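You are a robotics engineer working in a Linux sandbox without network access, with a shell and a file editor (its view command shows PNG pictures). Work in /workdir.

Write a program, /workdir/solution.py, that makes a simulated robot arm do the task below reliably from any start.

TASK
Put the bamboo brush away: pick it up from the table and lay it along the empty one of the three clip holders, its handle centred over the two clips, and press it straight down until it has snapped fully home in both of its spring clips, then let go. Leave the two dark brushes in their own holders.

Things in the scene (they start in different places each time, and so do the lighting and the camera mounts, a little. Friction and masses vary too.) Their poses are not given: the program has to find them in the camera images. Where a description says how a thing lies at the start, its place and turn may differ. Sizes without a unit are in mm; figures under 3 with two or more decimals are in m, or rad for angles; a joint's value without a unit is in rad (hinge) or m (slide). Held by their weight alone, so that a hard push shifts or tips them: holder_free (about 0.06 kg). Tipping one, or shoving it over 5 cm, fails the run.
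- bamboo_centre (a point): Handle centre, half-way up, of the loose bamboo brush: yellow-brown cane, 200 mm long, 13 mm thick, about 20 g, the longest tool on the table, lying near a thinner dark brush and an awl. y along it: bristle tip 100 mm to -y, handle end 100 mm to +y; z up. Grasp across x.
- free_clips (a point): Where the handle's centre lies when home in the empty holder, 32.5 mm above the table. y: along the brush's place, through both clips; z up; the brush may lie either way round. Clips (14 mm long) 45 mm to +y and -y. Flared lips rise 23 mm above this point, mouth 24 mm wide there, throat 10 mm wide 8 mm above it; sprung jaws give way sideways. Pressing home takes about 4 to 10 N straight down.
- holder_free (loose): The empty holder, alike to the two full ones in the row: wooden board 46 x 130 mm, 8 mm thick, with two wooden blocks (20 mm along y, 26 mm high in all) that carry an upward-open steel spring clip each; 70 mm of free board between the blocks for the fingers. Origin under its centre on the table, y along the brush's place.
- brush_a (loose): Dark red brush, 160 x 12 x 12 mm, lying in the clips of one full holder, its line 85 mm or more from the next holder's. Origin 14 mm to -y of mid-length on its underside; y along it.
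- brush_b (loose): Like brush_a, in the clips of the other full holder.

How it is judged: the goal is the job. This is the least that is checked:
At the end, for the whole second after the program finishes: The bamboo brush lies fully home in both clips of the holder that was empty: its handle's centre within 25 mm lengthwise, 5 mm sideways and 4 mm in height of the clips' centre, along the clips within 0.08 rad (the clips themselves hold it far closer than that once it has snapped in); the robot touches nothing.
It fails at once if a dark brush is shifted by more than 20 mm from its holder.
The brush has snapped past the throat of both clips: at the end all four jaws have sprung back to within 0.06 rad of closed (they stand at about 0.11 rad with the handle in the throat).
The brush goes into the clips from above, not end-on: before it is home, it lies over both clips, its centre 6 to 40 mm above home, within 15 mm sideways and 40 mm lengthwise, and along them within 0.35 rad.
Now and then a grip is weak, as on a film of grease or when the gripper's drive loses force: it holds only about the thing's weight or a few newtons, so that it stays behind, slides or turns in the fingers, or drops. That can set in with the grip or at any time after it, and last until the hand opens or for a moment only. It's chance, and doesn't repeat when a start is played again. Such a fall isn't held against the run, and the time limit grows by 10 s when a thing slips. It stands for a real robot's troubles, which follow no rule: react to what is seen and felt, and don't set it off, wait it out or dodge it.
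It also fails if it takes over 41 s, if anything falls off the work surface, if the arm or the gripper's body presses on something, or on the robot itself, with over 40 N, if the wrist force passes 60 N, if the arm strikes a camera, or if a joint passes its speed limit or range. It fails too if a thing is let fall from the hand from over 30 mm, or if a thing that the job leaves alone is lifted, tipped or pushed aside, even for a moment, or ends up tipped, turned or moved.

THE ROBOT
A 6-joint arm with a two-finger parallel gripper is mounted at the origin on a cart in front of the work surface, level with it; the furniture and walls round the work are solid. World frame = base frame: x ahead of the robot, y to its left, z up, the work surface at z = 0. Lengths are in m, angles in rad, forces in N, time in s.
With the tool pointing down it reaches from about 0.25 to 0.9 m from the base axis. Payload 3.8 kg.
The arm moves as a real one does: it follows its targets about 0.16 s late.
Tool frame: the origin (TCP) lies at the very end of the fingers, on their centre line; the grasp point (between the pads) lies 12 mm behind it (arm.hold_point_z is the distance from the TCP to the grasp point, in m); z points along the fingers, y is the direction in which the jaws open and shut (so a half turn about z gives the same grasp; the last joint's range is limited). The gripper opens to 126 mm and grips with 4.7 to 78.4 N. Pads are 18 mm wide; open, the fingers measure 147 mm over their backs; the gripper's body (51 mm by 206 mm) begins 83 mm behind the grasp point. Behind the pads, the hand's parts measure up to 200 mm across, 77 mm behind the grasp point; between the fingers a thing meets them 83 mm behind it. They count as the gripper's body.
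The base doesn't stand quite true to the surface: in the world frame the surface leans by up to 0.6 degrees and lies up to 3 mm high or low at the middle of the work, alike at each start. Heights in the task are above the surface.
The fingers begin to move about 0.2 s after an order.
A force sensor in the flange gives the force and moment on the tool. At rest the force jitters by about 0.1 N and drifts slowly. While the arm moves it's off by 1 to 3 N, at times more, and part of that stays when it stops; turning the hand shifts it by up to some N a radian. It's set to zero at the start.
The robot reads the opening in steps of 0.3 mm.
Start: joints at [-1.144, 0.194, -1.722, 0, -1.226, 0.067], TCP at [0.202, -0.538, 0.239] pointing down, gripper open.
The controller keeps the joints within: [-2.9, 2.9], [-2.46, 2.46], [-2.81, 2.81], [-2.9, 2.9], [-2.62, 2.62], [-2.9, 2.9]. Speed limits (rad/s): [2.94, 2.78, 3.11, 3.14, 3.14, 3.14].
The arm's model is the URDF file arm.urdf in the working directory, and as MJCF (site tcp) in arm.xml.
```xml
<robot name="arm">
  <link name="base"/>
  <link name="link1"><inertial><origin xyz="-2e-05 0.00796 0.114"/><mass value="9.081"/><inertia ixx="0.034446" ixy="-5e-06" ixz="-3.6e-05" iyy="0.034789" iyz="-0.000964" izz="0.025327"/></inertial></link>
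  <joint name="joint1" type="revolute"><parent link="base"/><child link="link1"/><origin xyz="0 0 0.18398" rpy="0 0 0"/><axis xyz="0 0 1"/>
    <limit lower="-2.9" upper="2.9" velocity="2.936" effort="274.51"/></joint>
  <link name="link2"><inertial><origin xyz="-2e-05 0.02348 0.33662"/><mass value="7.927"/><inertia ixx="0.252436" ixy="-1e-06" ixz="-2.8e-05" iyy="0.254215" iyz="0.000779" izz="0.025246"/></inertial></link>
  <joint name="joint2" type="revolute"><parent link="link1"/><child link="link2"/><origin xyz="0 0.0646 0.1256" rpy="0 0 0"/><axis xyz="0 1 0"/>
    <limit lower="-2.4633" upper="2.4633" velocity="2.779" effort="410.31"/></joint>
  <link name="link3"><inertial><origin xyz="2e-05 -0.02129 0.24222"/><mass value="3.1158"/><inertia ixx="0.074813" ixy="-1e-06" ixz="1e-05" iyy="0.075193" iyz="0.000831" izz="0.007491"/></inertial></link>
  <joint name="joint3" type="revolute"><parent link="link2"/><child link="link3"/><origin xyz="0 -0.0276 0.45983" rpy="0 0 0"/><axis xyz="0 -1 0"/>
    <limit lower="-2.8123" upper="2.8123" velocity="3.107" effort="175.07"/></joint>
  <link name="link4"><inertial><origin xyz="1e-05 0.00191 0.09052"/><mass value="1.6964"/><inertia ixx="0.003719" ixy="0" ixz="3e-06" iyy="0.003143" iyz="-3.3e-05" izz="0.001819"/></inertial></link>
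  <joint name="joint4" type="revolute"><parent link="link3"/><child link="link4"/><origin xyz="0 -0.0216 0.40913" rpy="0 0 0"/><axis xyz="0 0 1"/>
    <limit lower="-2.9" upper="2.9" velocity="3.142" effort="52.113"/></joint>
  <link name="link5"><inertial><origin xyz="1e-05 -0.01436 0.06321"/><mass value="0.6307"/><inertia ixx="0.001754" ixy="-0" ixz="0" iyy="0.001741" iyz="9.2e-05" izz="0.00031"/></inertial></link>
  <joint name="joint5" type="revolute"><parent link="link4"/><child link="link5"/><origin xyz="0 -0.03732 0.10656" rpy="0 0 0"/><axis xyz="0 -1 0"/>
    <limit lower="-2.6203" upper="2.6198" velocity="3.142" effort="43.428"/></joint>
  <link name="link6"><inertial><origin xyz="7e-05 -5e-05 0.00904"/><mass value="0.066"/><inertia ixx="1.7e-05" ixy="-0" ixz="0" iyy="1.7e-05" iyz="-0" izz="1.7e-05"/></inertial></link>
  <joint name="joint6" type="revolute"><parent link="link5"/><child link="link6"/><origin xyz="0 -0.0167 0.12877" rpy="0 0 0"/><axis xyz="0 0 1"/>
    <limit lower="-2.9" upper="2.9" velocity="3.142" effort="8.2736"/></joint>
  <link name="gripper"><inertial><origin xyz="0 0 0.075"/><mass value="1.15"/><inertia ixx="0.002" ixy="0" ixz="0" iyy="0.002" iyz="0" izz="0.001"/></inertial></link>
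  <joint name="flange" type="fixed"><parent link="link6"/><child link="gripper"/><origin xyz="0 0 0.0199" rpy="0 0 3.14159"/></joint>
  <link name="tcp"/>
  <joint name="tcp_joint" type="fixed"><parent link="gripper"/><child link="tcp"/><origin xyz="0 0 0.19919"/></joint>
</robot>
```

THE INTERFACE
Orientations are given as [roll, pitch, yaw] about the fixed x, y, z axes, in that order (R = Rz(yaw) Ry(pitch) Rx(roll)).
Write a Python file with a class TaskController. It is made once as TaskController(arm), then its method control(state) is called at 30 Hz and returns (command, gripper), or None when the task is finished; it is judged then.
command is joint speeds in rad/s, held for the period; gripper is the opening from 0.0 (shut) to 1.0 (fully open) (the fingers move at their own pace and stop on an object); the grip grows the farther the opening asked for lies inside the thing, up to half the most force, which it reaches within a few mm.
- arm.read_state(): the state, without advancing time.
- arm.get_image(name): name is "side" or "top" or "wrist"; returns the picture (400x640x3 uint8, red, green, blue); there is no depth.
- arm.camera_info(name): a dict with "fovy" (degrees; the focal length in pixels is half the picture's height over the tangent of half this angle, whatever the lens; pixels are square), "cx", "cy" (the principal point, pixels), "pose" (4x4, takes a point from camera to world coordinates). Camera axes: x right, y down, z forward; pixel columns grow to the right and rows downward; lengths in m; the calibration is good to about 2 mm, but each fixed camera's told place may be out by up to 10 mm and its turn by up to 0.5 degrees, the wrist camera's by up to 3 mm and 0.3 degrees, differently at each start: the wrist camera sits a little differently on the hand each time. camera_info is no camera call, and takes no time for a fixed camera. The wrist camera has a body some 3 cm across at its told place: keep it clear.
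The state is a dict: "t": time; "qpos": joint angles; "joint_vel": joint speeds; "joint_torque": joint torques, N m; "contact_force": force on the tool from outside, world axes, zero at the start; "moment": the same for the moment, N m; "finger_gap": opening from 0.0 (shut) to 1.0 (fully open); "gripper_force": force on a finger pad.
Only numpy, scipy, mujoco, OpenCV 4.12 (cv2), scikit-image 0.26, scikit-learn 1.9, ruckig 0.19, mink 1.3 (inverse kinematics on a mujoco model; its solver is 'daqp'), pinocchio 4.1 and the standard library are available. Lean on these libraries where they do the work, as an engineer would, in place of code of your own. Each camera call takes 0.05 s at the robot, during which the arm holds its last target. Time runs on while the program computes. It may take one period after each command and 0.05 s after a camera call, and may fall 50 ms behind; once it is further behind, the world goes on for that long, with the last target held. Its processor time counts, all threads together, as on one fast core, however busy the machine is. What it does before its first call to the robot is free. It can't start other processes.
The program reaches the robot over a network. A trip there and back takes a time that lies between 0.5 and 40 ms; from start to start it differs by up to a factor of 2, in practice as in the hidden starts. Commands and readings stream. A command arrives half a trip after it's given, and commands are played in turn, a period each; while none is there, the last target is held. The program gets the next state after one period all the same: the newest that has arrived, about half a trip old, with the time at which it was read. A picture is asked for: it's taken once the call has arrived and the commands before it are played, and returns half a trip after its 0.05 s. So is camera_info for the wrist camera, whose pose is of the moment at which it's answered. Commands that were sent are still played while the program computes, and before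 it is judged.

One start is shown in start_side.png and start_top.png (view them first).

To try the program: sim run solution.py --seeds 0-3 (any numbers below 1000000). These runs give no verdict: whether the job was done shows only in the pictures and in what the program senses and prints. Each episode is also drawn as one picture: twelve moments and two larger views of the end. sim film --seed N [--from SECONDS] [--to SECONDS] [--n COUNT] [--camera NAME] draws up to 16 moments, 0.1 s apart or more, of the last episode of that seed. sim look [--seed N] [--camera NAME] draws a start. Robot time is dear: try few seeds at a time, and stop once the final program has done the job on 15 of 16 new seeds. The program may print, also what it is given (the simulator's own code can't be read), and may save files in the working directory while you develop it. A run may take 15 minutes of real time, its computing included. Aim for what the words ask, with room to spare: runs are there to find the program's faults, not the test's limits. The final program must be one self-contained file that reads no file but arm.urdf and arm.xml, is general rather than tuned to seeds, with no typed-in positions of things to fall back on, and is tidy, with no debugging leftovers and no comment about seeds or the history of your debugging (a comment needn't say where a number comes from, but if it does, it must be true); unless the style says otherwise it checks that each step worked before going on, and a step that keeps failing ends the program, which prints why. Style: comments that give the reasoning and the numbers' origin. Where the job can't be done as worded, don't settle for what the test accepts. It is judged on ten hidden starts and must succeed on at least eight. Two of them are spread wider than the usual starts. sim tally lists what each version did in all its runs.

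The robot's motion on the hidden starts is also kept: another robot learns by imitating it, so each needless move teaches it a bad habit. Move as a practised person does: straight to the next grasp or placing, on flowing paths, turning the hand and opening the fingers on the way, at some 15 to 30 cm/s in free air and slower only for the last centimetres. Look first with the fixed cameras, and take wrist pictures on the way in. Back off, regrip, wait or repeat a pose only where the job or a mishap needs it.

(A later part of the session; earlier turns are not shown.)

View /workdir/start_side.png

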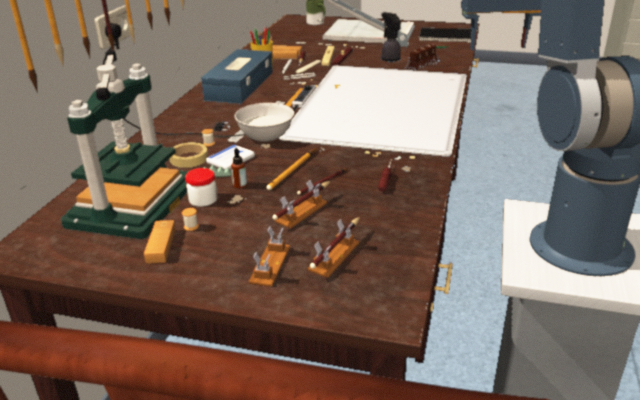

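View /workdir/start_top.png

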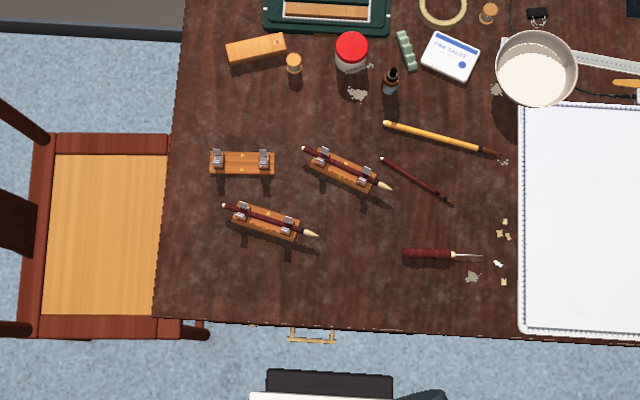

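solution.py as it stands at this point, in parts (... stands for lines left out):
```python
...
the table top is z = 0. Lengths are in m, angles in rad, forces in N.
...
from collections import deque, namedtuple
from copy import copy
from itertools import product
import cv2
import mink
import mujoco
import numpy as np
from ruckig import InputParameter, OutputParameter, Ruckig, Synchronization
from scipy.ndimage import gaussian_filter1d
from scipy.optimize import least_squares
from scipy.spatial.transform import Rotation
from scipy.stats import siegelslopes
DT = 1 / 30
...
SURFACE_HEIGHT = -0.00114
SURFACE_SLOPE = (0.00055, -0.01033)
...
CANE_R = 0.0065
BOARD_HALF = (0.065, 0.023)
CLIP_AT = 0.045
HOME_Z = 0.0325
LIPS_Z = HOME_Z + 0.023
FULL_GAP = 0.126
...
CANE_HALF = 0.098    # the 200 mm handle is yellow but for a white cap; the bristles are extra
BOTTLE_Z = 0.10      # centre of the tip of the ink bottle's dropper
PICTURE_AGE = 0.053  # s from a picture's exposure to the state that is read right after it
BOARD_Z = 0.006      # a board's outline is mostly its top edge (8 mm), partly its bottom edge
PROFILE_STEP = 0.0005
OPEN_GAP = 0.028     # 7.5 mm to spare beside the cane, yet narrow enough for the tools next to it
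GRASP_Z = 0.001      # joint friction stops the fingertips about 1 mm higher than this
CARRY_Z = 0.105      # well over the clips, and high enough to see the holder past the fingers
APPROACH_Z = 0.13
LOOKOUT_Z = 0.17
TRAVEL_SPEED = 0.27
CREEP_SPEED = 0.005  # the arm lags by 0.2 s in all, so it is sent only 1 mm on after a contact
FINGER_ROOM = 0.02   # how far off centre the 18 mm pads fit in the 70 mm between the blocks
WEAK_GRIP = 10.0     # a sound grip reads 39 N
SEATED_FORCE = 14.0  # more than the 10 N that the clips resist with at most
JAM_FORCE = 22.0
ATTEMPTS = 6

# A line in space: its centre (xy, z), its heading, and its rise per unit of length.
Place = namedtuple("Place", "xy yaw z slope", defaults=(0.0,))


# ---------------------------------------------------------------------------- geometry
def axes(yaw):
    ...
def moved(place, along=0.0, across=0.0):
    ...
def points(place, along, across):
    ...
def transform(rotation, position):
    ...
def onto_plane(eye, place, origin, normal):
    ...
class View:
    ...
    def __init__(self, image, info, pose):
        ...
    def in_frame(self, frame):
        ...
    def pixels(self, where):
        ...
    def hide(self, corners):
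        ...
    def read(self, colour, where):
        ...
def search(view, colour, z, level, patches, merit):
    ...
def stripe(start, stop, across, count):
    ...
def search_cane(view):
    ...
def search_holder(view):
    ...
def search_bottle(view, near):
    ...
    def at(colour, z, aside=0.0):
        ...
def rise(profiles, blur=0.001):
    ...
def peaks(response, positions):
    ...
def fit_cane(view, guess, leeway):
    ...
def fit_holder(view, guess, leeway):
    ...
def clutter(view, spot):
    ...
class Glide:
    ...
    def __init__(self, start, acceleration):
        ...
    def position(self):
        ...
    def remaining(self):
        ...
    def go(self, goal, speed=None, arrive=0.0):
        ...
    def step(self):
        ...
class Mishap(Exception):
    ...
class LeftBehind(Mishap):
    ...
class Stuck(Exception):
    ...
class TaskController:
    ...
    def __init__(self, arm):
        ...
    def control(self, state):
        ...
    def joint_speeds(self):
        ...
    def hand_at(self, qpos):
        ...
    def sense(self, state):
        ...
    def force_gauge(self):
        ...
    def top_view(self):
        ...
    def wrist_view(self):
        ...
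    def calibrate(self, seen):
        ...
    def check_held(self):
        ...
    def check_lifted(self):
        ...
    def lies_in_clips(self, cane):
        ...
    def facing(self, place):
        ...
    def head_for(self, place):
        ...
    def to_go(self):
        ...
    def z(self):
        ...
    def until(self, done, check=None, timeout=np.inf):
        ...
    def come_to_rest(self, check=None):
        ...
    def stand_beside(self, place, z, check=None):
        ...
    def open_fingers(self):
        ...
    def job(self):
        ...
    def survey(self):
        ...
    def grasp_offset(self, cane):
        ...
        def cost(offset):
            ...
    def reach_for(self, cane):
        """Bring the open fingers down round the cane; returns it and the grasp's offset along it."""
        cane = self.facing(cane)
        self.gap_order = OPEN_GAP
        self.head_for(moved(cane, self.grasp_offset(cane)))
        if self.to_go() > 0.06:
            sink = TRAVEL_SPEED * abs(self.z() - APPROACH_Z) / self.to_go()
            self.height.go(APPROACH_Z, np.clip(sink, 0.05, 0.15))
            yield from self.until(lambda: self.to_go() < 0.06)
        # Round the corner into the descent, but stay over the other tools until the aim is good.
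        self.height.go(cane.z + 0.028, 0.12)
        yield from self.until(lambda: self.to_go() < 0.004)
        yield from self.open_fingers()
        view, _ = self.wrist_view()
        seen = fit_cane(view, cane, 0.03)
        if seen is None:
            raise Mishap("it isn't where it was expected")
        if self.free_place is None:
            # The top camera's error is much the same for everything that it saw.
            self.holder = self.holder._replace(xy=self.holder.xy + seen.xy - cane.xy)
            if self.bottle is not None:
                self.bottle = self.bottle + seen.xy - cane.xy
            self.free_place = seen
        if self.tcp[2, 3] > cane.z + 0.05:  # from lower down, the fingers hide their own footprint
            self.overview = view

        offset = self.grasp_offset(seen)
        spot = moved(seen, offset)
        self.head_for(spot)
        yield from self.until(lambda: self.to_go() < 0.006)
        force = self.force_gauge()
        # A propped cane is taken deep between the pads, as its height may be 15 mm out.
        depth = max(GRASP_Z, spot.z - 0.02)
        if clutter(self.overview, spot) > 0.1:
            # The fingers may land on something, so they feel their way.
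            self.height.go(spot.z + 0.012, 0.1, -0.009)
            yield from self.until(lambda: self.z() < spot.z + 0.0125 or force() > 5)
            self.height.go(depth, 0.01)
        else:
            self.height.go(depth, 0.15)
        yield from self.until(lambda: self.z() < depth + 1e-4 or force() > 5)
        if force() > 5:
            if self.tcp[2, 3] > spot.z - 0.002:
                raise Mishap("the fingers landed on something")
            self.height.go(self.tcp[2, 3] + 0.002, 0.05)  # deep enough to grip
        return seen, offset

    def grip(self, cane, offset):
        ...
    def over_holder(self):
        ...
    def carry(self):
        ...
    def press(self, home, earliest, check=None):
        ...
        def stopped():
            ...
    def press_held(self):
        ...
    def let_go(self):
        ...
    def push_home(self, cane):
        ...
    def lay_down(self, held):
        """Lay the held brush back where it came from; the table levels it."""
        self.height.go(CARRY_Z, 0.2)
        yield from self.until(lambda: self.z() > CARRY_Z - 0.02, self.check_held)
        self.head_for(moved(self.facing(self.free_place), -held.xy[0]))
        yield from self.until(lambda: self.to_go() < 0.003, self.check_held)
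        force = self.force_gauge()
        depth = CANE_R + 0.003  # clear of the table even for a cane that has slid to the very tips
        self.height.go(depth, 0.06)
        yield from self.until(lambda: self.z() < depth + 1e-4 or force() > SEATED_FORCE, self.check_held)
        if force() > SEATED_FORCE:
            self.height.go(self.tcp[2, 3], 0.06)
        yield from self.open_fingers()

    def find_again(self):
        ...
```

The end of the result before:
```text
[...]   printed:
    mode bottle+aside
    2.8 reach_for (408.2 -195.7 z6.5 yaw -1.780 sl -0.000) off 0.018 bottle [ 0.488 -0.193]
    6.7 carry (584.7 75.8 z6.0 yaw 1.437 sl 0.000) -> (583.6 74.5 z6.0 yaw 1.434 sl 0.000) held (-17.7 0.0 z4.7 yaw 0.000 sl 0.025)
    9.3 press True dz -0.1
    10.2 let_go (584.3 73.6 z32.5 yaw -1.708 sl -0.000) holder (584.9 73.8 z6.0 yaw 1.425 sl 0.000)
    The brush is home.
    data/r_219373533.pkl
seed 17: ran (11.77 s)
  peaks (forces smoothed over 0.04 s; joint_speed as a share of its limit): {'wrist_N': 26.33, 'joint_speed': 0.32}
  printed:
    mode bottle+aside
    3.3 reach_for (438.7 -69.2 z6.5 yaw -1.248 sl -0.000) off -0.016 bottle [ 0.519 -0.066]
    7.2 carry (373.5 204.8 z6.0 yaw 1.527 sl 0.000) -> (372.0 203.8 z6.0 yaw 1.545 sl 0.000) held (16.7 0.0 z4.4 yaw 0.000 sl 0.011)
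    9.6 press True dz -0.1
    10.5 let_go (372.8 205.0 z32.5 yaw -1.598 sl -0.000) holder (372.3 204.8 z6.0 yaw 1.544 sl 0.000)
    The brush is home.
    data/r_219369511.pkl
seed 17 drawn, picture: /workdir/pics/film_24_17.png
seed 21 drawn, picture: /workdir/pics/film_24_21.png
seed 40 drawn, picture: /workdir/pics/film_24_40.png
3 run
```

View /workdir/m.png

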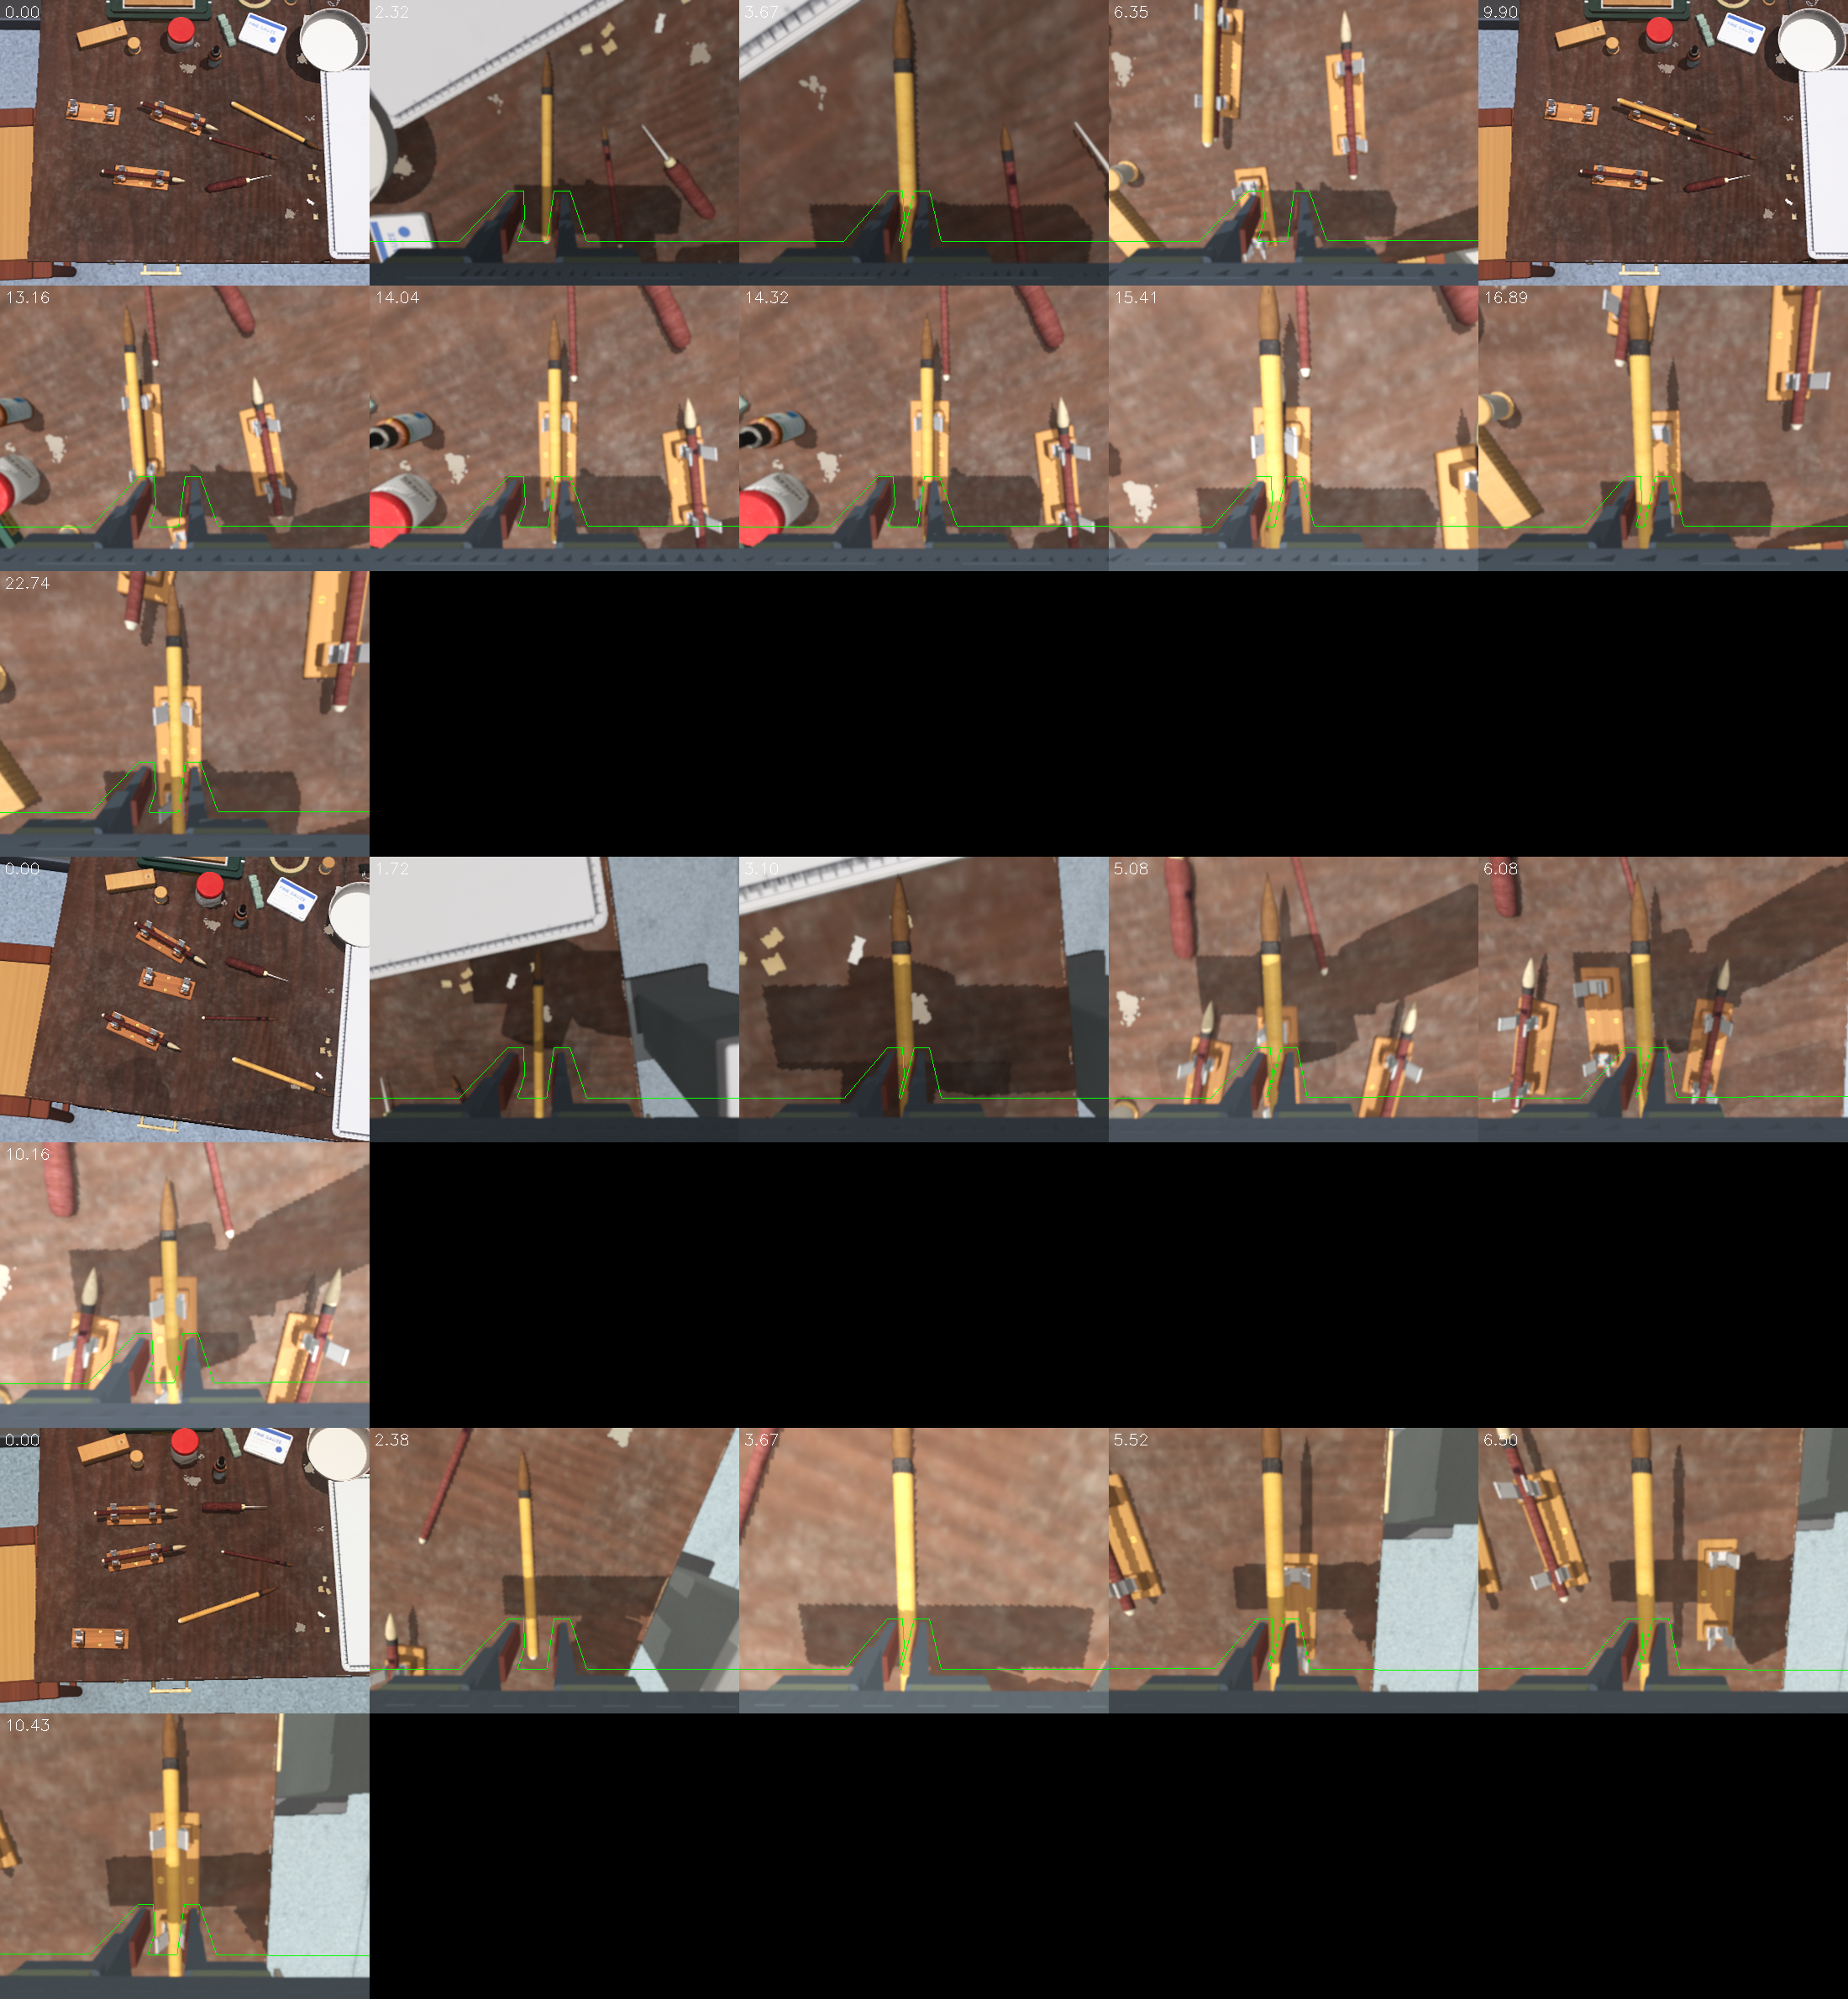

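```bash
cd /workdir; python - <<'E'
s=open('solution.py').read()
def R(a,b,n=1):
    global s
    assert s.count(a)==n,(a,s.count(a));s=s.replace(a,b)
R("""as its height may be 15 mm out.
        depth = max(GRASP_Z, spot.z - 0.02)""","""as its height may be 15 mm out; but one
        # that is high enough to lie on a dark brush, only down to that brush's top.
        depth = max(spot.z - 0.02, HOME_Z + CANE_R if spot.z > HOME_Z + 0.011 else GRASP_Z)""")
R("force() > 5","force() > TOUCH_FORCE",3)
R("SEATED_FORCE = 14.0 ","TOUCH_FORCE = 7.0    # well over the 1 to 3 N that the sensor is off by in a move\nSEATED_FORCE = 14.0 ")
R("JAM_FORCE = 22.0\n","JAM_FORCE = 22.0     # leaves room under the wrist's 60 N for what the lag adds\n")
R("        depth = CANE_R + 0.003  # clear of the table even for a cane that has slid to the very tips\n","        depth = np.clip(CANE_R + 0.007 - held.z, 0.002, 0.01)  # held.z is good to some 5 mm only\n")
open('solution.py','w').write(s)
E
cat solution.py wrap.txt > dev.py; sim run dev.py --seeds 100-105 | tee out.txt; python - <<'E'
import re,pickle,numpy as np,cv2
fs=re.findall(r'data/r_\d+.pkl',open('out.txt').read())
img=np.full((250*len(fs),1300,3),255,np.uint8)
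for k,f in enumerate(fs):
    log,_=pickle.load(open(f,'rb'));t=np.array([l['t'] for l in log]);p=np.array([l['T'][:3,3] for l in log]);v=np.linalg.norm(np.gradient(p,t,axis=0),axis=1)
    for y,c in((v/.35,(255,0,0)),(p[:,2]/.25,(0,150,0)),(np.array([l['contact_force'][2] for l in log])/60,(0,0,255)),(np.array([l['gripper_force'] for l in log])/200,(0,0,0))):
        cv2.polylines(img,[np.c_[t*100,250*k+235-y*230].astype(np.int32)],False,c,1,cv2.LINE_AA)
cv2.imwrite('a.png',img)
E
```

View /workdir/a.png

```text
seed 100: ran (9.86 s, 0.17 s of it while the program computed)
  peaks (forces smoothed over 0.04 s; joint_speed as a share of its limit): {'wrist_N': 21.42, 'joint_speed': 0.32}
  printed:
    3.5 reach_for (459.6 -23.4 z6.5 yaw -1.102 sl -0.000) off 0.000 bottle None
    5.6 carry (623.1 17.3 z6.0 yaw 1.441 sl 0.000) -> (625.9 15.9 z6.0 yaw 1.420 sl 0.000) held (0.0 0.0 z4.7 yaw 0.000 sl 0.045)
    7.6 press True dz -0.1
    8.5 let_go (627.2 14.6 z32.5 yaw -1.724 sl -0.000) holder (626.3 14.0 z6.0 yaw 1.424 sl 0.000)
    The brush is home.
    data/r_219504961.pkl
seed 101: ran (9.87 s, 0.07 s of it while the program computed)
  peaks (forces smoothed over 0.04 s; joint_speed as a share of its limit): {'wrist_N': 22.76, 'joint_speed': 0.23}
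  printed:
    3.6 reach_for (651.7 -130.5 z6.5 yaw -1.651 sl -0.000) off 0.000 bottle [ 0.756 -0.073]
    5.5 carry (554.8 46.8 z6.0 yaw 1.601 sl 0.000) -> (556.1 44.9 z6.0 yaw 1.608 sl 0.000) held (1.1 0.0 z4.6 yaw 0.000 sl -0.028)
    7.7 press True dz -0.1
    8.6 let_go (556.8 46.0 z32.5 yaw -1.534 sl -0.000) holder (556.8 44.3 z6.0 yaw 1.602 sl 0.000)
    The brush is home.
    data/r_219496945.pkl
seed 102: ran (10.51 s, 0.18 s of it while the program computed)
  peaks (forces smoothed over 0.04 s; joint_speed as a share of its limit): {'wrist_N': 23.09, 'joint_speed': 0.21}
  printed:
    4.1 reach_for (691.3 -61.1 z6.5 yaw -1.562 sl -0.000) off -0.022 bottle [ 0.757 -0.077]
    6.3 carry (447.6 45.3 z6.0 yaw 1.514 sl 0.000) -> (450.8 44.1 z6.0 yaw 1.520 sl 0.000) held (21.4 0.0 z4.6 yaw 0.000 sl 0.034)
    8.3 press True dz -0.0
    9.2 let_go (451.7 43.3 z32.5 yaw -1.623 sl -0.000) holder (451.5 45.2 z6.0 yaw 1.519 sl 0.000)
    The brush is home.
    data/r_219495127.pkl
seed 103: ran (13.51 s, 0.1 s of it while the program computed)
  peaks (forces smoothed over 0.04 s; joint_speed as a share of its limit): {'wrist_N': 18.68, 'joint_speed': 0.25}
  printed:
    3.9 reach_for (561.2 -10.5 z6.5 yaw -1.697 sl -0.000) off 0.000 bottle None
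    5.9 carry (693.2 150.8 z6.0 yaw 1.677 sl 0.000) -> (694.7 149.9 z6.0 yaw 1.682 sl 0.000) held (-1.0 0.0 z4.7 yaw 0.000 sl 0.005)
    8.6 press False dz -2.3
    9.5 let_go (695.5 149.4 z32.5 yaw -1.465 sl -0.000) holder (695.0 150.4 z6.0 yaw 1.681 sl 0.000)
    The brush lies in the clips, but wasn't felt to go home.
    11.6 press True dz -0.3
    12.2 let_go (695.1 149.5 z32.5 yaw -1.460 sl -0.000) holder (694.9 150.3 z6.0 yaw 1.681 sl 0.000)
    The brush is home.
    data/r_219508301.pkl
seed 104: ran (9.68 s, 0.09 s of it while the program computed)
  peaks (forces smoothed over 0.04 s; joint_speed as a share of its limit): {'wrist_N': 22.22, 'joint_speed': 0.24}
  printed:
    3.3 reach_for (524.8 -157.4 z6.5 yaw -1.417 sl -0.000) off 0.000 bottle None
    5.5 carry (451.2 105.5 z6.0 yaw 1.463 sl 0.000) -> (451.7 105.5 z6.0 yaw 1.473 sl 0.000) held (1.5 0.0 z4.5 yaw 0.000 sl -0.015)
    7.5 press True dz -0.0
    8.4 let_go (452.5 107.2 z32.5 yaw -1.667 sl -0.000) holder (452.2 106.3 z6.0 yaw 1.468 sl 0.000)
    The brush is home.
    data/r_219527532.pkl
seed 105: ran (10.27 s, 0.05 s of it while the program computed)
  peaks (forces smoothed over 0.04 s; joint_speed as a share of its limit): {'wrist_N': 20.03, 'joint_speed': 0.28}
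  printed:
    3.2 reach_for (465.8 -169.5 z6.5 yaw -1.730 sl -0.000) off 0.000 bottle None
    6.0 carry (639.7 195.2 z6.0 yaw 1.570 sl 0.000) -> (640.2 197.4 z6.0 yaw 1.587 sl 0.000) held (-1.3 0.0 z4.6 yaw 0.000 sl 0.026)
    8.1 press True dz -0.1
    9.0 let_go (641.0 196.7 z32.5 yaw -1.554 sl -0.000) holder (640.9 195.8 z6.0 yaw 1.588 sl 0.000)
    The brush is home.
    data/r_219532019.pkl
seed 100 drawn, picture: /workdir/pics/film_30_100.png
seed 101 drawn, picture: /workdir/pics/film_30_101.png
seed 102 drawn, picture: /workdir/pics/film_30_102.png
seed 103 drawn, picture: /workdir/pics/film_30_103.png
seed 104 drawn, picture: /workdir/pics/film_30_104.png
seed 105 drawn, picture: /workdir/pics/film_30_105.png
6 run
```

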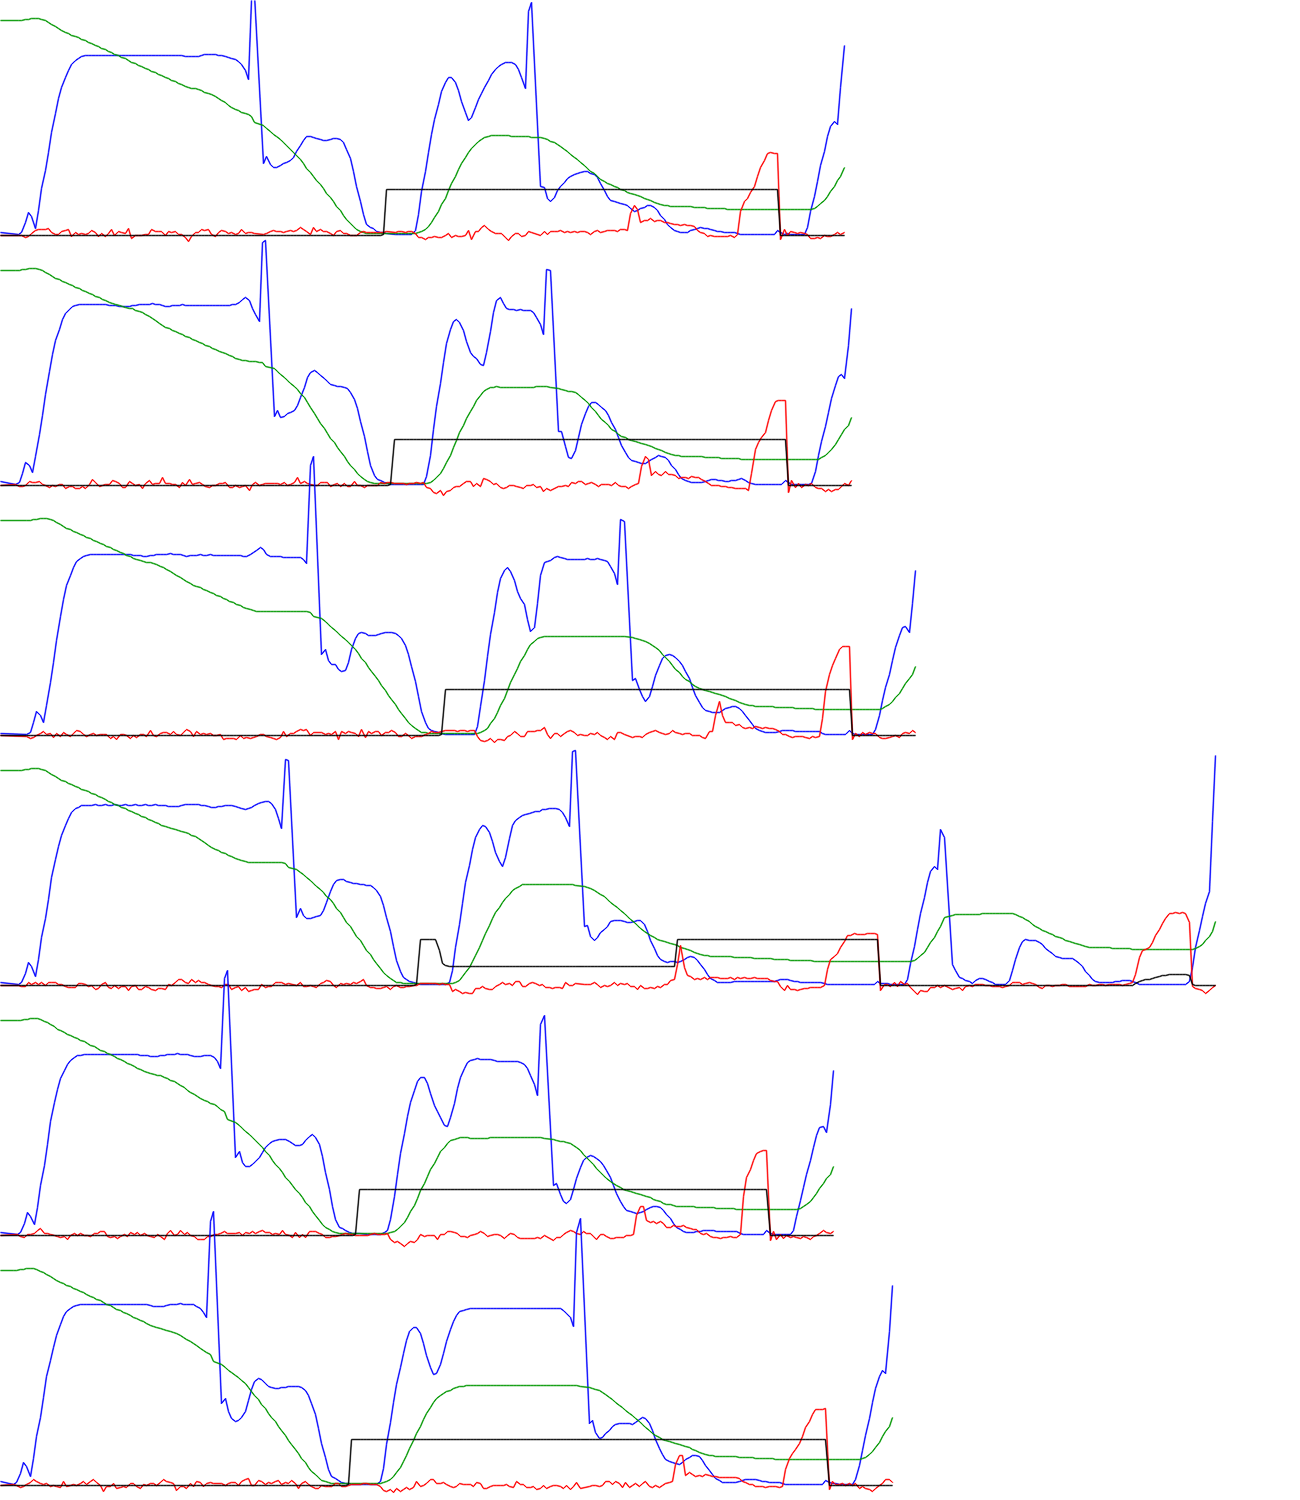

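```bash
cd /workdir; sed -n '/^class TaskController/,$p' solution.py; awk 'length>120' solution.py; python -m pyflakes solution.py
```

```text
class TaskController:
    """The job is a generator that yields once per period; it steers by setting the glides' goals."""

    def __init__(self, arm):
        cv2.setNumThreads(1)  # all threads' time counts
        self.arm = arm
        model = mujoco.MjModel.from_xml_path("arm.xml")
        self.measured, self.commanded = mink.Configuration(model), mink.Configuration(model)
        self.reach = mink.FrameTask("tcp", "site", position_cost=1.0, orientation_cost=1.0)
        self.limits = [mink.ConfigurationLimit(model),
                       mink.VelocityLimit(model, {f"joint{i}": 2.0 for i in range(1, 7)})]
        self.surface = transform(Rotation.from_rotvec([SURFACE_SLOPE[1], -SURFACE_SLOPE[0], 0]),
                                 [0, 0, SURFACE_HEIGHT])
        self.from_world = np.linalg.inv(self.surface)
        self.history = deque(maxlen=12)
        self.gap_order = FULL_GAP
        self.steps = None
        self.holder = self.bottle = None
        self.free_place = None  # where the brush lay at the start: room to lay it down again
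        self.overview = None    # the last wrist picture that shows what lies round the brush
        self.held = None        # the cane in the hand frame
        self.grip_z = None      # the fingertips' height at the last grasp
        self.calibrated = False

    def control(self, state):
        self.sense(state)
        if self.steps is None:
            self.commanded.update(state["qpos"])
            self.start = [*self.tcp[:2, 3], np.arctan2(self.tcp[1, 0], self.tcp[0, 0])]
            self.flat = Glide(self.start, [0.8, 0.8, 4.0])  # x, y, yaw
            self.height = Glide([self.tcp[2, 3]], [0.9])
            self.steps = self.job()
        try:
            next(self.steps)
        except StopIteration:
            return None
        except Stuck as why:
            print(f"Giving up: {why}.")
            return None
        return self.joint_speeds(), self.gap_order / FULL_GAP

    def joint_speeds(self):
        """Advance the glides by a period and follow them with the hand square to the table."""
        (x, y, yaw), (z,) = self.flat.step(), self.height.step()
        pose = self.surface @ transform(Rotation.from_euler("xyz", [np.pi, 0, yaw]), [x, y, z])
        self.reach.set_target(mink.SE3.from_matrix(pose))
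        speeds = mink.solve_ik(self.commanded, [self.reach], DT, "daqp", damping=1e-8, limits=self.limits)
        self.commanded.integrate_inplace(speeds, DT)
        return speeds

    # ------------------------------------------------------------------------ sensing

    def hand_at(self, qpos):
        """The hand frame: at the TCP, x toward the wrist camera's side, y across the jaws, z up."""
        self.measured.update(qpos)
        tool = self.measured.get_transform_frame_to_world("tcp", "site").as_matrix()
        return self.from_world @ tool @ np.diag([1.0, -1.0, -1.0, 1.0])

    def sense(self, state):
        self.state = state
        if not self.history or state["t"] > self.history[-1]["t"]:
            self.history.append(state)
        self.tcp = self.hand_at(state["qpos"])
        self.gap = state["finger_gap"] * FULL_GAP

    def force_gauge(self):
        """Returns a reader of the upward force since now; the sensor's zero shifts in every move."""
        zero = np.median([s["contact_force"][2] for s in self.history])
        return lambda: self.state["contact_force"][2] - zero

    def top_view(self):
        info = self.arm.camera_info("top")
        return View(self.arm.get_image("top"), info, self.from_world @ info["pose"])

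    def wrist_view(self):
        """A wrist picture with the gripper blanked out, and the same in the hand frame."""
        image = self.arm.get_image("wrist")
        self.sense(self.arm.read_state())
        # The arm may be moving, so its pose at the exposure is interpolated.
        times = [s["t"] for s in self.history]
        joints = np.array([s["qpos"] for s in self.history]).T
        hand = self.hand_at(np.array([np.interp(times[-1] - PICTURE_AGE, times, q) for q in joints]))
        view = View(image, self.wrist_info, hand @ self.mount)
        local = view.in_frame(hand)
        # Outlines a little larger than the fingers and the body are in the pictures.
        inner = self.gap / 2 - 0.002
        for side in (-1, 1):
            local.hide([*product((-0.012, 0.012), (side * inner, side * (inner + 0.012)), (-0.002,)),
                        *product((-0.014, 0.014), (side * inner, side * (inner + 0.022)), (0.09,))])
        local.hide(list(product((-0.025, 0.025), (-0.15, 0.15), (0.088, 0.12))))
        return view, local

    def calibrate(self, seen):
        """Take the wrist camera's sideways error out: a gripped cane lies on the hand's x axis."""
        self.mount = (transform(Rotation.from_rotvec([0, 0, -seen.yaw]), [seen.xy[0], 0, 0])
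                      @ transform(Rotation.identity(), [*-seen.xy, 0]) @ self.mount)
        self.calibrated = True

    def check_held(self):
        if self.gap < CANE_R:
            raise Mishap("the brush fell out of the fingers")

    def check_lifted(self):
        """As check_held, but a grip that fails within 2 cm of the grasp can be made anew on the spot."""
        # Only this low is a grip that is felt to fade let go of: no real fall can follow.
        if self.z() < self.grip_z + 0.02 and self.state["gripper_force"] < WEAK_GRIP:
            raise LeftBehind("the grip lost its force")
        if self.gap < CANE_R and self.tcp[2, 3] < self.grip_z + 0.025:
            raise LeftBehind("the brush stayed behind")
        self.check_held()

    def lies_in_clips(self, cane):
        """Whether the cane lies along the holder, in both clips or in their mouths."""
        along, across = np.abs(axes(self.holder.yaw) @ (cane.xy - self.holder.xy))
        return along < 0.022 and across < 0.006 and abs(np.sin(cane.yaw - self.holder.yaw)) < 0.08

    # ------------------------------------------------------------------------ moving

    def facing(self, place):
        """The same line, headed the way round that takes the hand the least turn."""
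        # Joint 6 stands at about the bearing minus the yaw, and its range ends at 2.9.
        yaws = place.yaw + np.pi * np.arange(-3, 4)
        yaws = yaws[np.abs(yaws - np.arctan2(place.xy[1], place.xy[0])) < 2.65]
        yaw = yaws[np.argmin(np.abs(yaws - self.flat.position[2]))]
        return place._replace(yaw=yaw, slope=place.slope * np.cos(yaw - place.yaw))

    def head_for(self, place):
        way = np.abs(place.xy - self.flat.position[:2]) + 0.01
        self.flat.go([*place.xy, place.yaw], [*(TRAVEL_SPEED * way / np.linalg.norm(way)), 1.2])

    def to_go(self):
        """How far the ends of a held brush have yet to be sent sideways."""
        x, y, yaw = self.flat.remaining
        return np.hypot(x, y) + CANE_HALF * abs(yaw)

    def z(self):
        """The height that the fingertips are being sent to; they get there 0.2 s later."""
        return self.height.position[0]

    def until(self, done, check=None, timeout=np.inf):
        end = self.state["t"] + timeout
        while not done() and self.state["t"] < end:
            yield
            if check:
                check()

    def come_to_rest(self, check=None):
        yield from self.until(lambda: self.to_go() + abs(self.height.remaining[0]) < 1e-4, check)
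        yield from self.until(lambda: np.abs(self.state["joint_vel"]).max() < 0.03, check, timeout=0.4)

    def stand_beside(self, place, z, check=None):
        """Stop where the fingers don't hide a place: 7 cm aside, toward the middle of the reach."""
        spots = [moved(place, across=across) for across in (-0.07, 0.07)]
        self.head_for(min(spots, key=lambda spot: abs(np.linalg.norm(spot.xy) - 0.5)))
        self.height.go(z, 0.2)
        yield from self.come_to_rest(check)

    def open_fingers(self):
        self.gap_order = OPEN_GAP
        yield from self.until(lambda: self.gap > 0.019, timeout=1.0)
        if self.gap <= 0.019:
            raise Stuck("the fingers don't open")

    # ------------------------------------------------------------------------ the job

    def job(self):
        cane = self.survey()
        for _ in range(ATTEMPTS):
            try:
                if self.lies_in_clips(cane):
                    seated = yield from self.push_home(cane)
                else:
                    cane, offset = yield from self.reach_for(cane)
                    yield from self.grip(cane, offset)
                    yield from self.carry()
                    seated = yield from self.press_held()
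                cane = yield from self.let_go()
                if seated:
                    print("The brush is home.")
                    return
                print("The brush lies in the clips, but wasn't felt to go home.")
            except LeftBehind as why:
                print(f"Gripping again: {why}.")
            except Mishap as why:
                print(f"Looking for the brush: {why}.")
                cane = yield from self.find_again()
        raise Stuck(f"the brush isn't home after {ATTEMPTS} attempts")

    def survey(self):
        """Find everything with the top camera before moving; returns the cane."""
        self.wrist_info = self.arm.camera_info("wrist")
        self.mount = np.linalg.inv(self.tcp) @ self.from_world @ self.wrist_info["pose"]
        for _ in range(3):
            view = self.top_view()
            cane, self.holder = search_cane(view), search_holder(view)
            if cane and self.holder:
                self.bottle = search_bottle(view, cane.xy)
                return cane
        raise Stuck(f"the top camera doesn't show the {'empty holder' if cane else 'bamboo brush'}")

    def grasp_offset(self, cane):
        """How far from its centre to grip the cane: as little as keeps the hand clear of things."""
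        def cost(offset):
            spot, total = moved(cane, offset), abs(offset)
            if self.bottle is not None:
                along, across = np.abs(axes(spot.yaw) @ (self.bottle - spot.xy))
                # Half the body (25.5 by 103 mm), the tip's radius, and a margin.
                total += 5 * max(0.037 - along, 0) * (across < 0.12)
            if self.overview is not None:
                total += 0.5 * max(clutter(self.overview, spot) - 0.03, 0)
            return total

        return min(np.linspace(-0.038, 0.038, 39), key=cost)

    def reach_for(self, cane):
        """Bring the open fingers down round the cane; returns it and the grasp's offset along it."""
        cane = self.facing(cane)
        self.gap_order = OPEN_GAP
        self.head_for(moved(cane, self.grasp_offset(cane)))
        if self.to_go() > 0.06:
            sink = TRAVEL_SPEED * abs(self.z() - APPROACH_Z) / self.to_go()
            self.height.go(APPROACH_Z, np.clip(sink, 0.05, 0.15))
            yield from self.until(lambda: self.to_go() < 0.06)
        # Round the corner into the descent, but stay over the other tools until the aim is good.
        self.height.go(cane.z + 0.028, 0.12)
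        yield from self.until(lambda: self.to_go() < 0.004)
        yield from self.open_fingers()
        view, _ = self.wrist_view()
        seen = fit_cane(view, cane, 0.03)
        if seen is None:
            raise Mishap("it isn't where it was expected")
        if self.free_place is None:
            # The top camera's error is much the same for everything that it saw.
            self.holder = self.holder._replace(xy=self.holder.xy + seen.xy - cane.xy)
            if self.bottle is not None:
                self.bottle = self.bottle + seen.xy - cane.xy
            self.free_place = seen
        if self.tcp[2, 3] > cane.z + 0.05:  # from lower down, the fingers hide their own footprint
            self.overview = view

        offset = self.grasp_offset(seen)
        spot = moved(seen, offset)
        self.head_for(spot)
        yield from self.until(lambda: self.to_go() < 0.006)
        force = self.force_gauge()
        # A propped cane is taken deep between the pads, as its height may be 15 mm out; but one
        # that is high enough to lie on a dark brush, only down to that brush's top.
        depth = max(spot.z - 0.02, HOME_Z + CANE_R if spot.z > HOME_Z + 0.011 else GRASP_Z)
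        if clutter(self.overview, spot) > 0.1:
            # The fingers may land on something, so they feel their way.
            self.height.go(spot.z + 0.012, 0.1, -0.009)
            yield from self.until(lambda: self.z() < spot.z + 0.0125 or force() > TOUCH_FORCE)
            self.height.go(depth, 0.01)
        else:
            self.height.go(depth, 0.15)
        yield from self.until(lambda: self.z() < depth + 1e-4 or force() > TOUCH_FORCE)
        if force() > TOUCH_FORCE:
            if self.tcp[2, 3] > spot.z - 0.002:
                raise Mishap("the fingers landed on something")
            self.height.go(self.tcp[2, 3] + 0.002, 0.05)  # deep enough to grip
        return seen, offset

    def grip(self, cane, offset):
        """Close on the cane, see how it sits in the fingers, and lift it clear of the clips."""
        self.gap_order = 0.0
        yield from self.until(lambda: self.state["gripper_force"] > 2 * WEAK_GRIP and self.gap < 0.016
                              or max(s["finger_gap"] for s in list(self.history)[-3:]) * FULL_GAP < 0.016,
                              timeout=1.0)
        if not 0.012 < self.gap < 0.016:  # under 12 mm, at best the very tips have caught it
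            self.gap_order = OPEN_GAP
            raise Mishap(f"the fingers closed to {1000 * self.gap:.1f} mm, not on the cane")
        _, local = self.wrist_view()
        seen = fit_cane(local, Place(np.array([-offset, 0.0]), 0.0, cane.z - self.tcp[2, 3], cane.slope), 0.01)
        if seen is None:
            self.gap_order = OPEN_GAP
            raise Mishap("it isn't seen between the fingers")
        if not self.calibrated and cane.z == CANE_R:
            self.calibrate(seen)
        self.held = seen._replace(xy=seen.xy * [1, 0], yaw=0.0)
        self.grip_z = self.tcp[2, 3]
        self.check_lifted()
        self.height.go(CARRY_Z, 0.25)
        # By the time the sideways move has got going, the brush is over the lips.
        yield from self.until(lambda: self.z() > 0.05, self.check_lifted)

    def over_holder(self):
        """Where the hand goes for the handle to be centred, as far as the fingers have room."""
        return moved(self.facing(self.holder), -np.clip(self.held.xy[0], -FINGER_ROOM, FINGER_ROOM))

    def carry(self):
        """Take the brush over the empty holder, with one look at both on the way down."""
        self.head_for(self.over_holder())
        yield from self.until(lambda: self.to_go() < 0.03 and self.z() > CARRY_Z - 0.015, self.check_lifted)
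        self.height.go(LIPS_Z + 0.015, 0.08)
        yield from self.until(lambda: self.to_go() < 0.004, self.check_held)
        view, local = self.wrist_view()

        # The camera looks at the plane between the jaws from 22 mm aside, so one picture shows
        # whether the cane has slid or turned in it. The clips themselves level a slope of 0.2.
        seen = fit_cane(local, self.held, 0.01)
        now = seen and onto_plane(local.eye, seen, np.zeros(3), np.array([0.0, 1.0, 0.0]))
        if now is None or abs(now.slope) > 0.2 or abs(now.xy[0]) > 2 * FINGER_ROOM:
            yield from self.lay_down(now or self.held)
            raise Mishap("it sat askew in the fingers and was laid down")
        self.held = self.held._replace(xy=now.xy, slope=now.slope)

        outline = list(product((-0.15, 0.15), (-0.009, 0.009), (self.held.z,)))
        local.hide(outline)
        holder = fit_holder(view, self.holder, 0.012)
        if holder is None:
            yield from self.stand_beside(self.facing(self.holder), APPROACH_Z, self.check_held)
            view, local = self.wrist_view()
            local.hide(outline)
            holder = fit_holder(view, self.holder, 0.02) or search_holder(view)
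            if holder is None:
                yield from self.lay_down(self.held)
                raise Stuck("the wrist camera doesn't show the empty holder")
        self.holder = holder
        self.head_for(self.over_holder())
        yield from self.until(lambda: self.to_go() < 0.003, self.check_held)

    def press(self, home, earliest, check=None):
        """Go straight down through the clips; returns whether the brush was felt to seat.

        home is the fingertips' height with the brush home, earliest the highest at which it
        could meet the seat. Only the seat resists with SEATED_FORCE at home: a brush that
        slides in the fingers doesn't, and one that jams does so higher up.
        """
        force = self.force_gauge()

        def stopped():
            return force() > (SEATED_FORCE if self.tcp[2, 3] < earliest + 0.003 else JAM_FORCE)

        # Briskly down to the lips, steadily through the throat, and creeping onto the seat.
        # Joint friction takes some 3 mm of overtravel before the full force comes.
        stages = ((earliest + 0.018, 0.1, 0.035), (earliest, 0.04, 0.9 * CREEP_SPEED), (home - 0.0045, CREEP_SPEED, 0))
        for level, speed, arrive in stages:
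            if self.z() > level and not stopped():
                self.height.go(level, speed, -arrive)
                yield from self.until(lambda: stopped() or self.z() < level + 1e-4, check)
        yield from self.until(stopped, check, timeout=0.2)
        seated = stopped() and abs(self.tcp[2, 3] - home) < 0.003
        self.height.go(self.tcp[2, 3] + 0.001, 0.05)
        return seated

    def press_held(self):
        """Press the held brush into the clips; returns whether it was felt to seat."""
        # A cane that has slid to the very tips meets the seat early, and so does one that slopes
        # (by more than the 0.05 that the pictures scatter by).
        earliest = HOME_Z - 0.002 + CLIP_AT * max(abs(self.held.slope) - 0.05, 0)
        # However deep the cane sits in them, the fingers must stop short of the 8 mm board.
        home = max(HOME_Z - self.held.z, 0.015)
        return (yield from self.press(home, earliest, self.check_held))

    def let_go(self):
        """Open, rise clear of the clips, and see that the brush has stayed in them; returns it."""
        if self.gap > CANE_R:
            yield from self.open_fingers()
        self.height.go(LIPS_Z + 0.02, 0.2)
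        yield from self.until(lambda: abs(self.height.remaining[0]) < 1e-4)
        view, _ = self.wrist_view()
        cane = fit_cane(view, self.facing(self.holder)._replace(z=HOME_Z), 0.01)
        if cane is None or not self.lies_in_clips(cane):
            raise Mishap("it doesn't lie in the clips")
        return cane

    # ------------------------------------------------------------------------ after a mishap

    def push_home(self, cane):
        """Press a brush that lies in the clips' mouths with shut fingertips, which levels it too."""
        self.gap_order = 0.0
        self.head_for(self.facing(self.holder._replace(xy=cane.xy)))
        self.height.go(LIPS_Z + 0.02, 0.15)
        yield from self.until(lambda: self.to_go() < 0.002 and self.gap < CANE_R, timeout=2.0)
        return (yield from self.press(HOME_Z + CANE_R, HOME_Z + CANE_R + 0.001))

    def lay_down(self, held):
        """Lay the held brush back where it came from; the table levels it."""
        self.height.go(CARRY_Z, 0.2)
        yield from self.until(lambda: self.z() > CARRY_Z - 0.02, self.check_held)
        self.head_for(moved(self.facing(self.free_place), -held.xy[0]))
        yield from self.until(lambda: self.to_go() < 0.003, self.check_held)
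        force = self.force_gauge()
        depth = np.clip(CANE_R + 0.007 - held.z, 0.002, 0.01)  # held.z is good to some 5 mm only
        self.height.go(depth, 0.06)
        yield from self.until(lambda: self.z() < depth + 1e-4 or force() > SEATED_FORCE, self.check_held)
        if force() > SEATED_FORCE:
            self.height.go(self.tcp[2, 3], 0.06)
        yield from self.open_fingers()

    def find_again(self):
        """Find the brush wherever it lies, also propped on something."""
        # A falling brush keeps the hand's speed, so it lies about where the hand can stop.
        self.flat.go(self.flat.position + self.flat.remaining * min(1.0, 0.06 / (self.to_go() + 1e-6)))
        x, y, yaw = self.flat.position + self.flat.remaining
        self.height.go(LOOKOUT_Z, 0.2)
        yield from self.until(lambda: self.z() > LIPS_Z + 0.02)
        self.gap_order = OPEN_GAP
        yield from self.stand_beside(Place(np.array([x, y]), yaw, CANE_R), LOOKOUT_Z)
        first, _ = self.wrist_view()
        cane = search_cane(first)
        if cane is None:
            self.head_for(Place(np.array(self.start[:2]), self.start[2], 0.0))  # out of the top camera's way
            yield from self.come_to_rest()
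            guess = search_cane(self.top_view())
            if guess is None:
                raise Stuck("neither the wrist camera nor the top camera shows the brush")
            yield from self.stand_beside(self.facing(guess), LOOKOUT_Z)
            first, _ = self.wrist_view()
            cane = fit_cane(first, guess, 0.03)
            if cane is None:
                raise Stuck("the wrist camera doesn't show the brush where the top camera does")

        # A second picture gives the height. It is taken from over the brush, on the way to it,
        # unless that is too near the first one's line of sight.
        cane = self.facing(cane)
        sideways = axes(cane.yaw)[1] @ (first.eye[:2] - cane.xy)
        baseline = self.mount[1, 3] - sideways
        self.head_for(cane if abs(baseline) > 0.06 else moved(cane, across=np.copysign(0.05, baseline)))
        self.height.go(APPROACH_Z, 0.1)
        yield from self.come_to_rest()
        second, _ = self.wrist_view()
        self.overview = second
        seen = fit_cane(second, cane, 0.025)
        if seen is None:  # it is still rolling
            return search_cane(second) or cane
        back, front = points(cane, np.array([-0.05, 0.05]), 0.0) - first.eye
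        solid = onto_plane(second.eye, seen, first.eye, np.cross(back, front))
        if solid.z < CANE_R + 0.008:  # flat on the table, to within what two pictures can tell
            return seen
        solid = solid._replace(z=min(solid.z, LIPS_Z + CANE_R), slope=np.clip(solid.slope, -0.5, 0.5))
        return fit_cane(second, solid, 0.005) or solid
```

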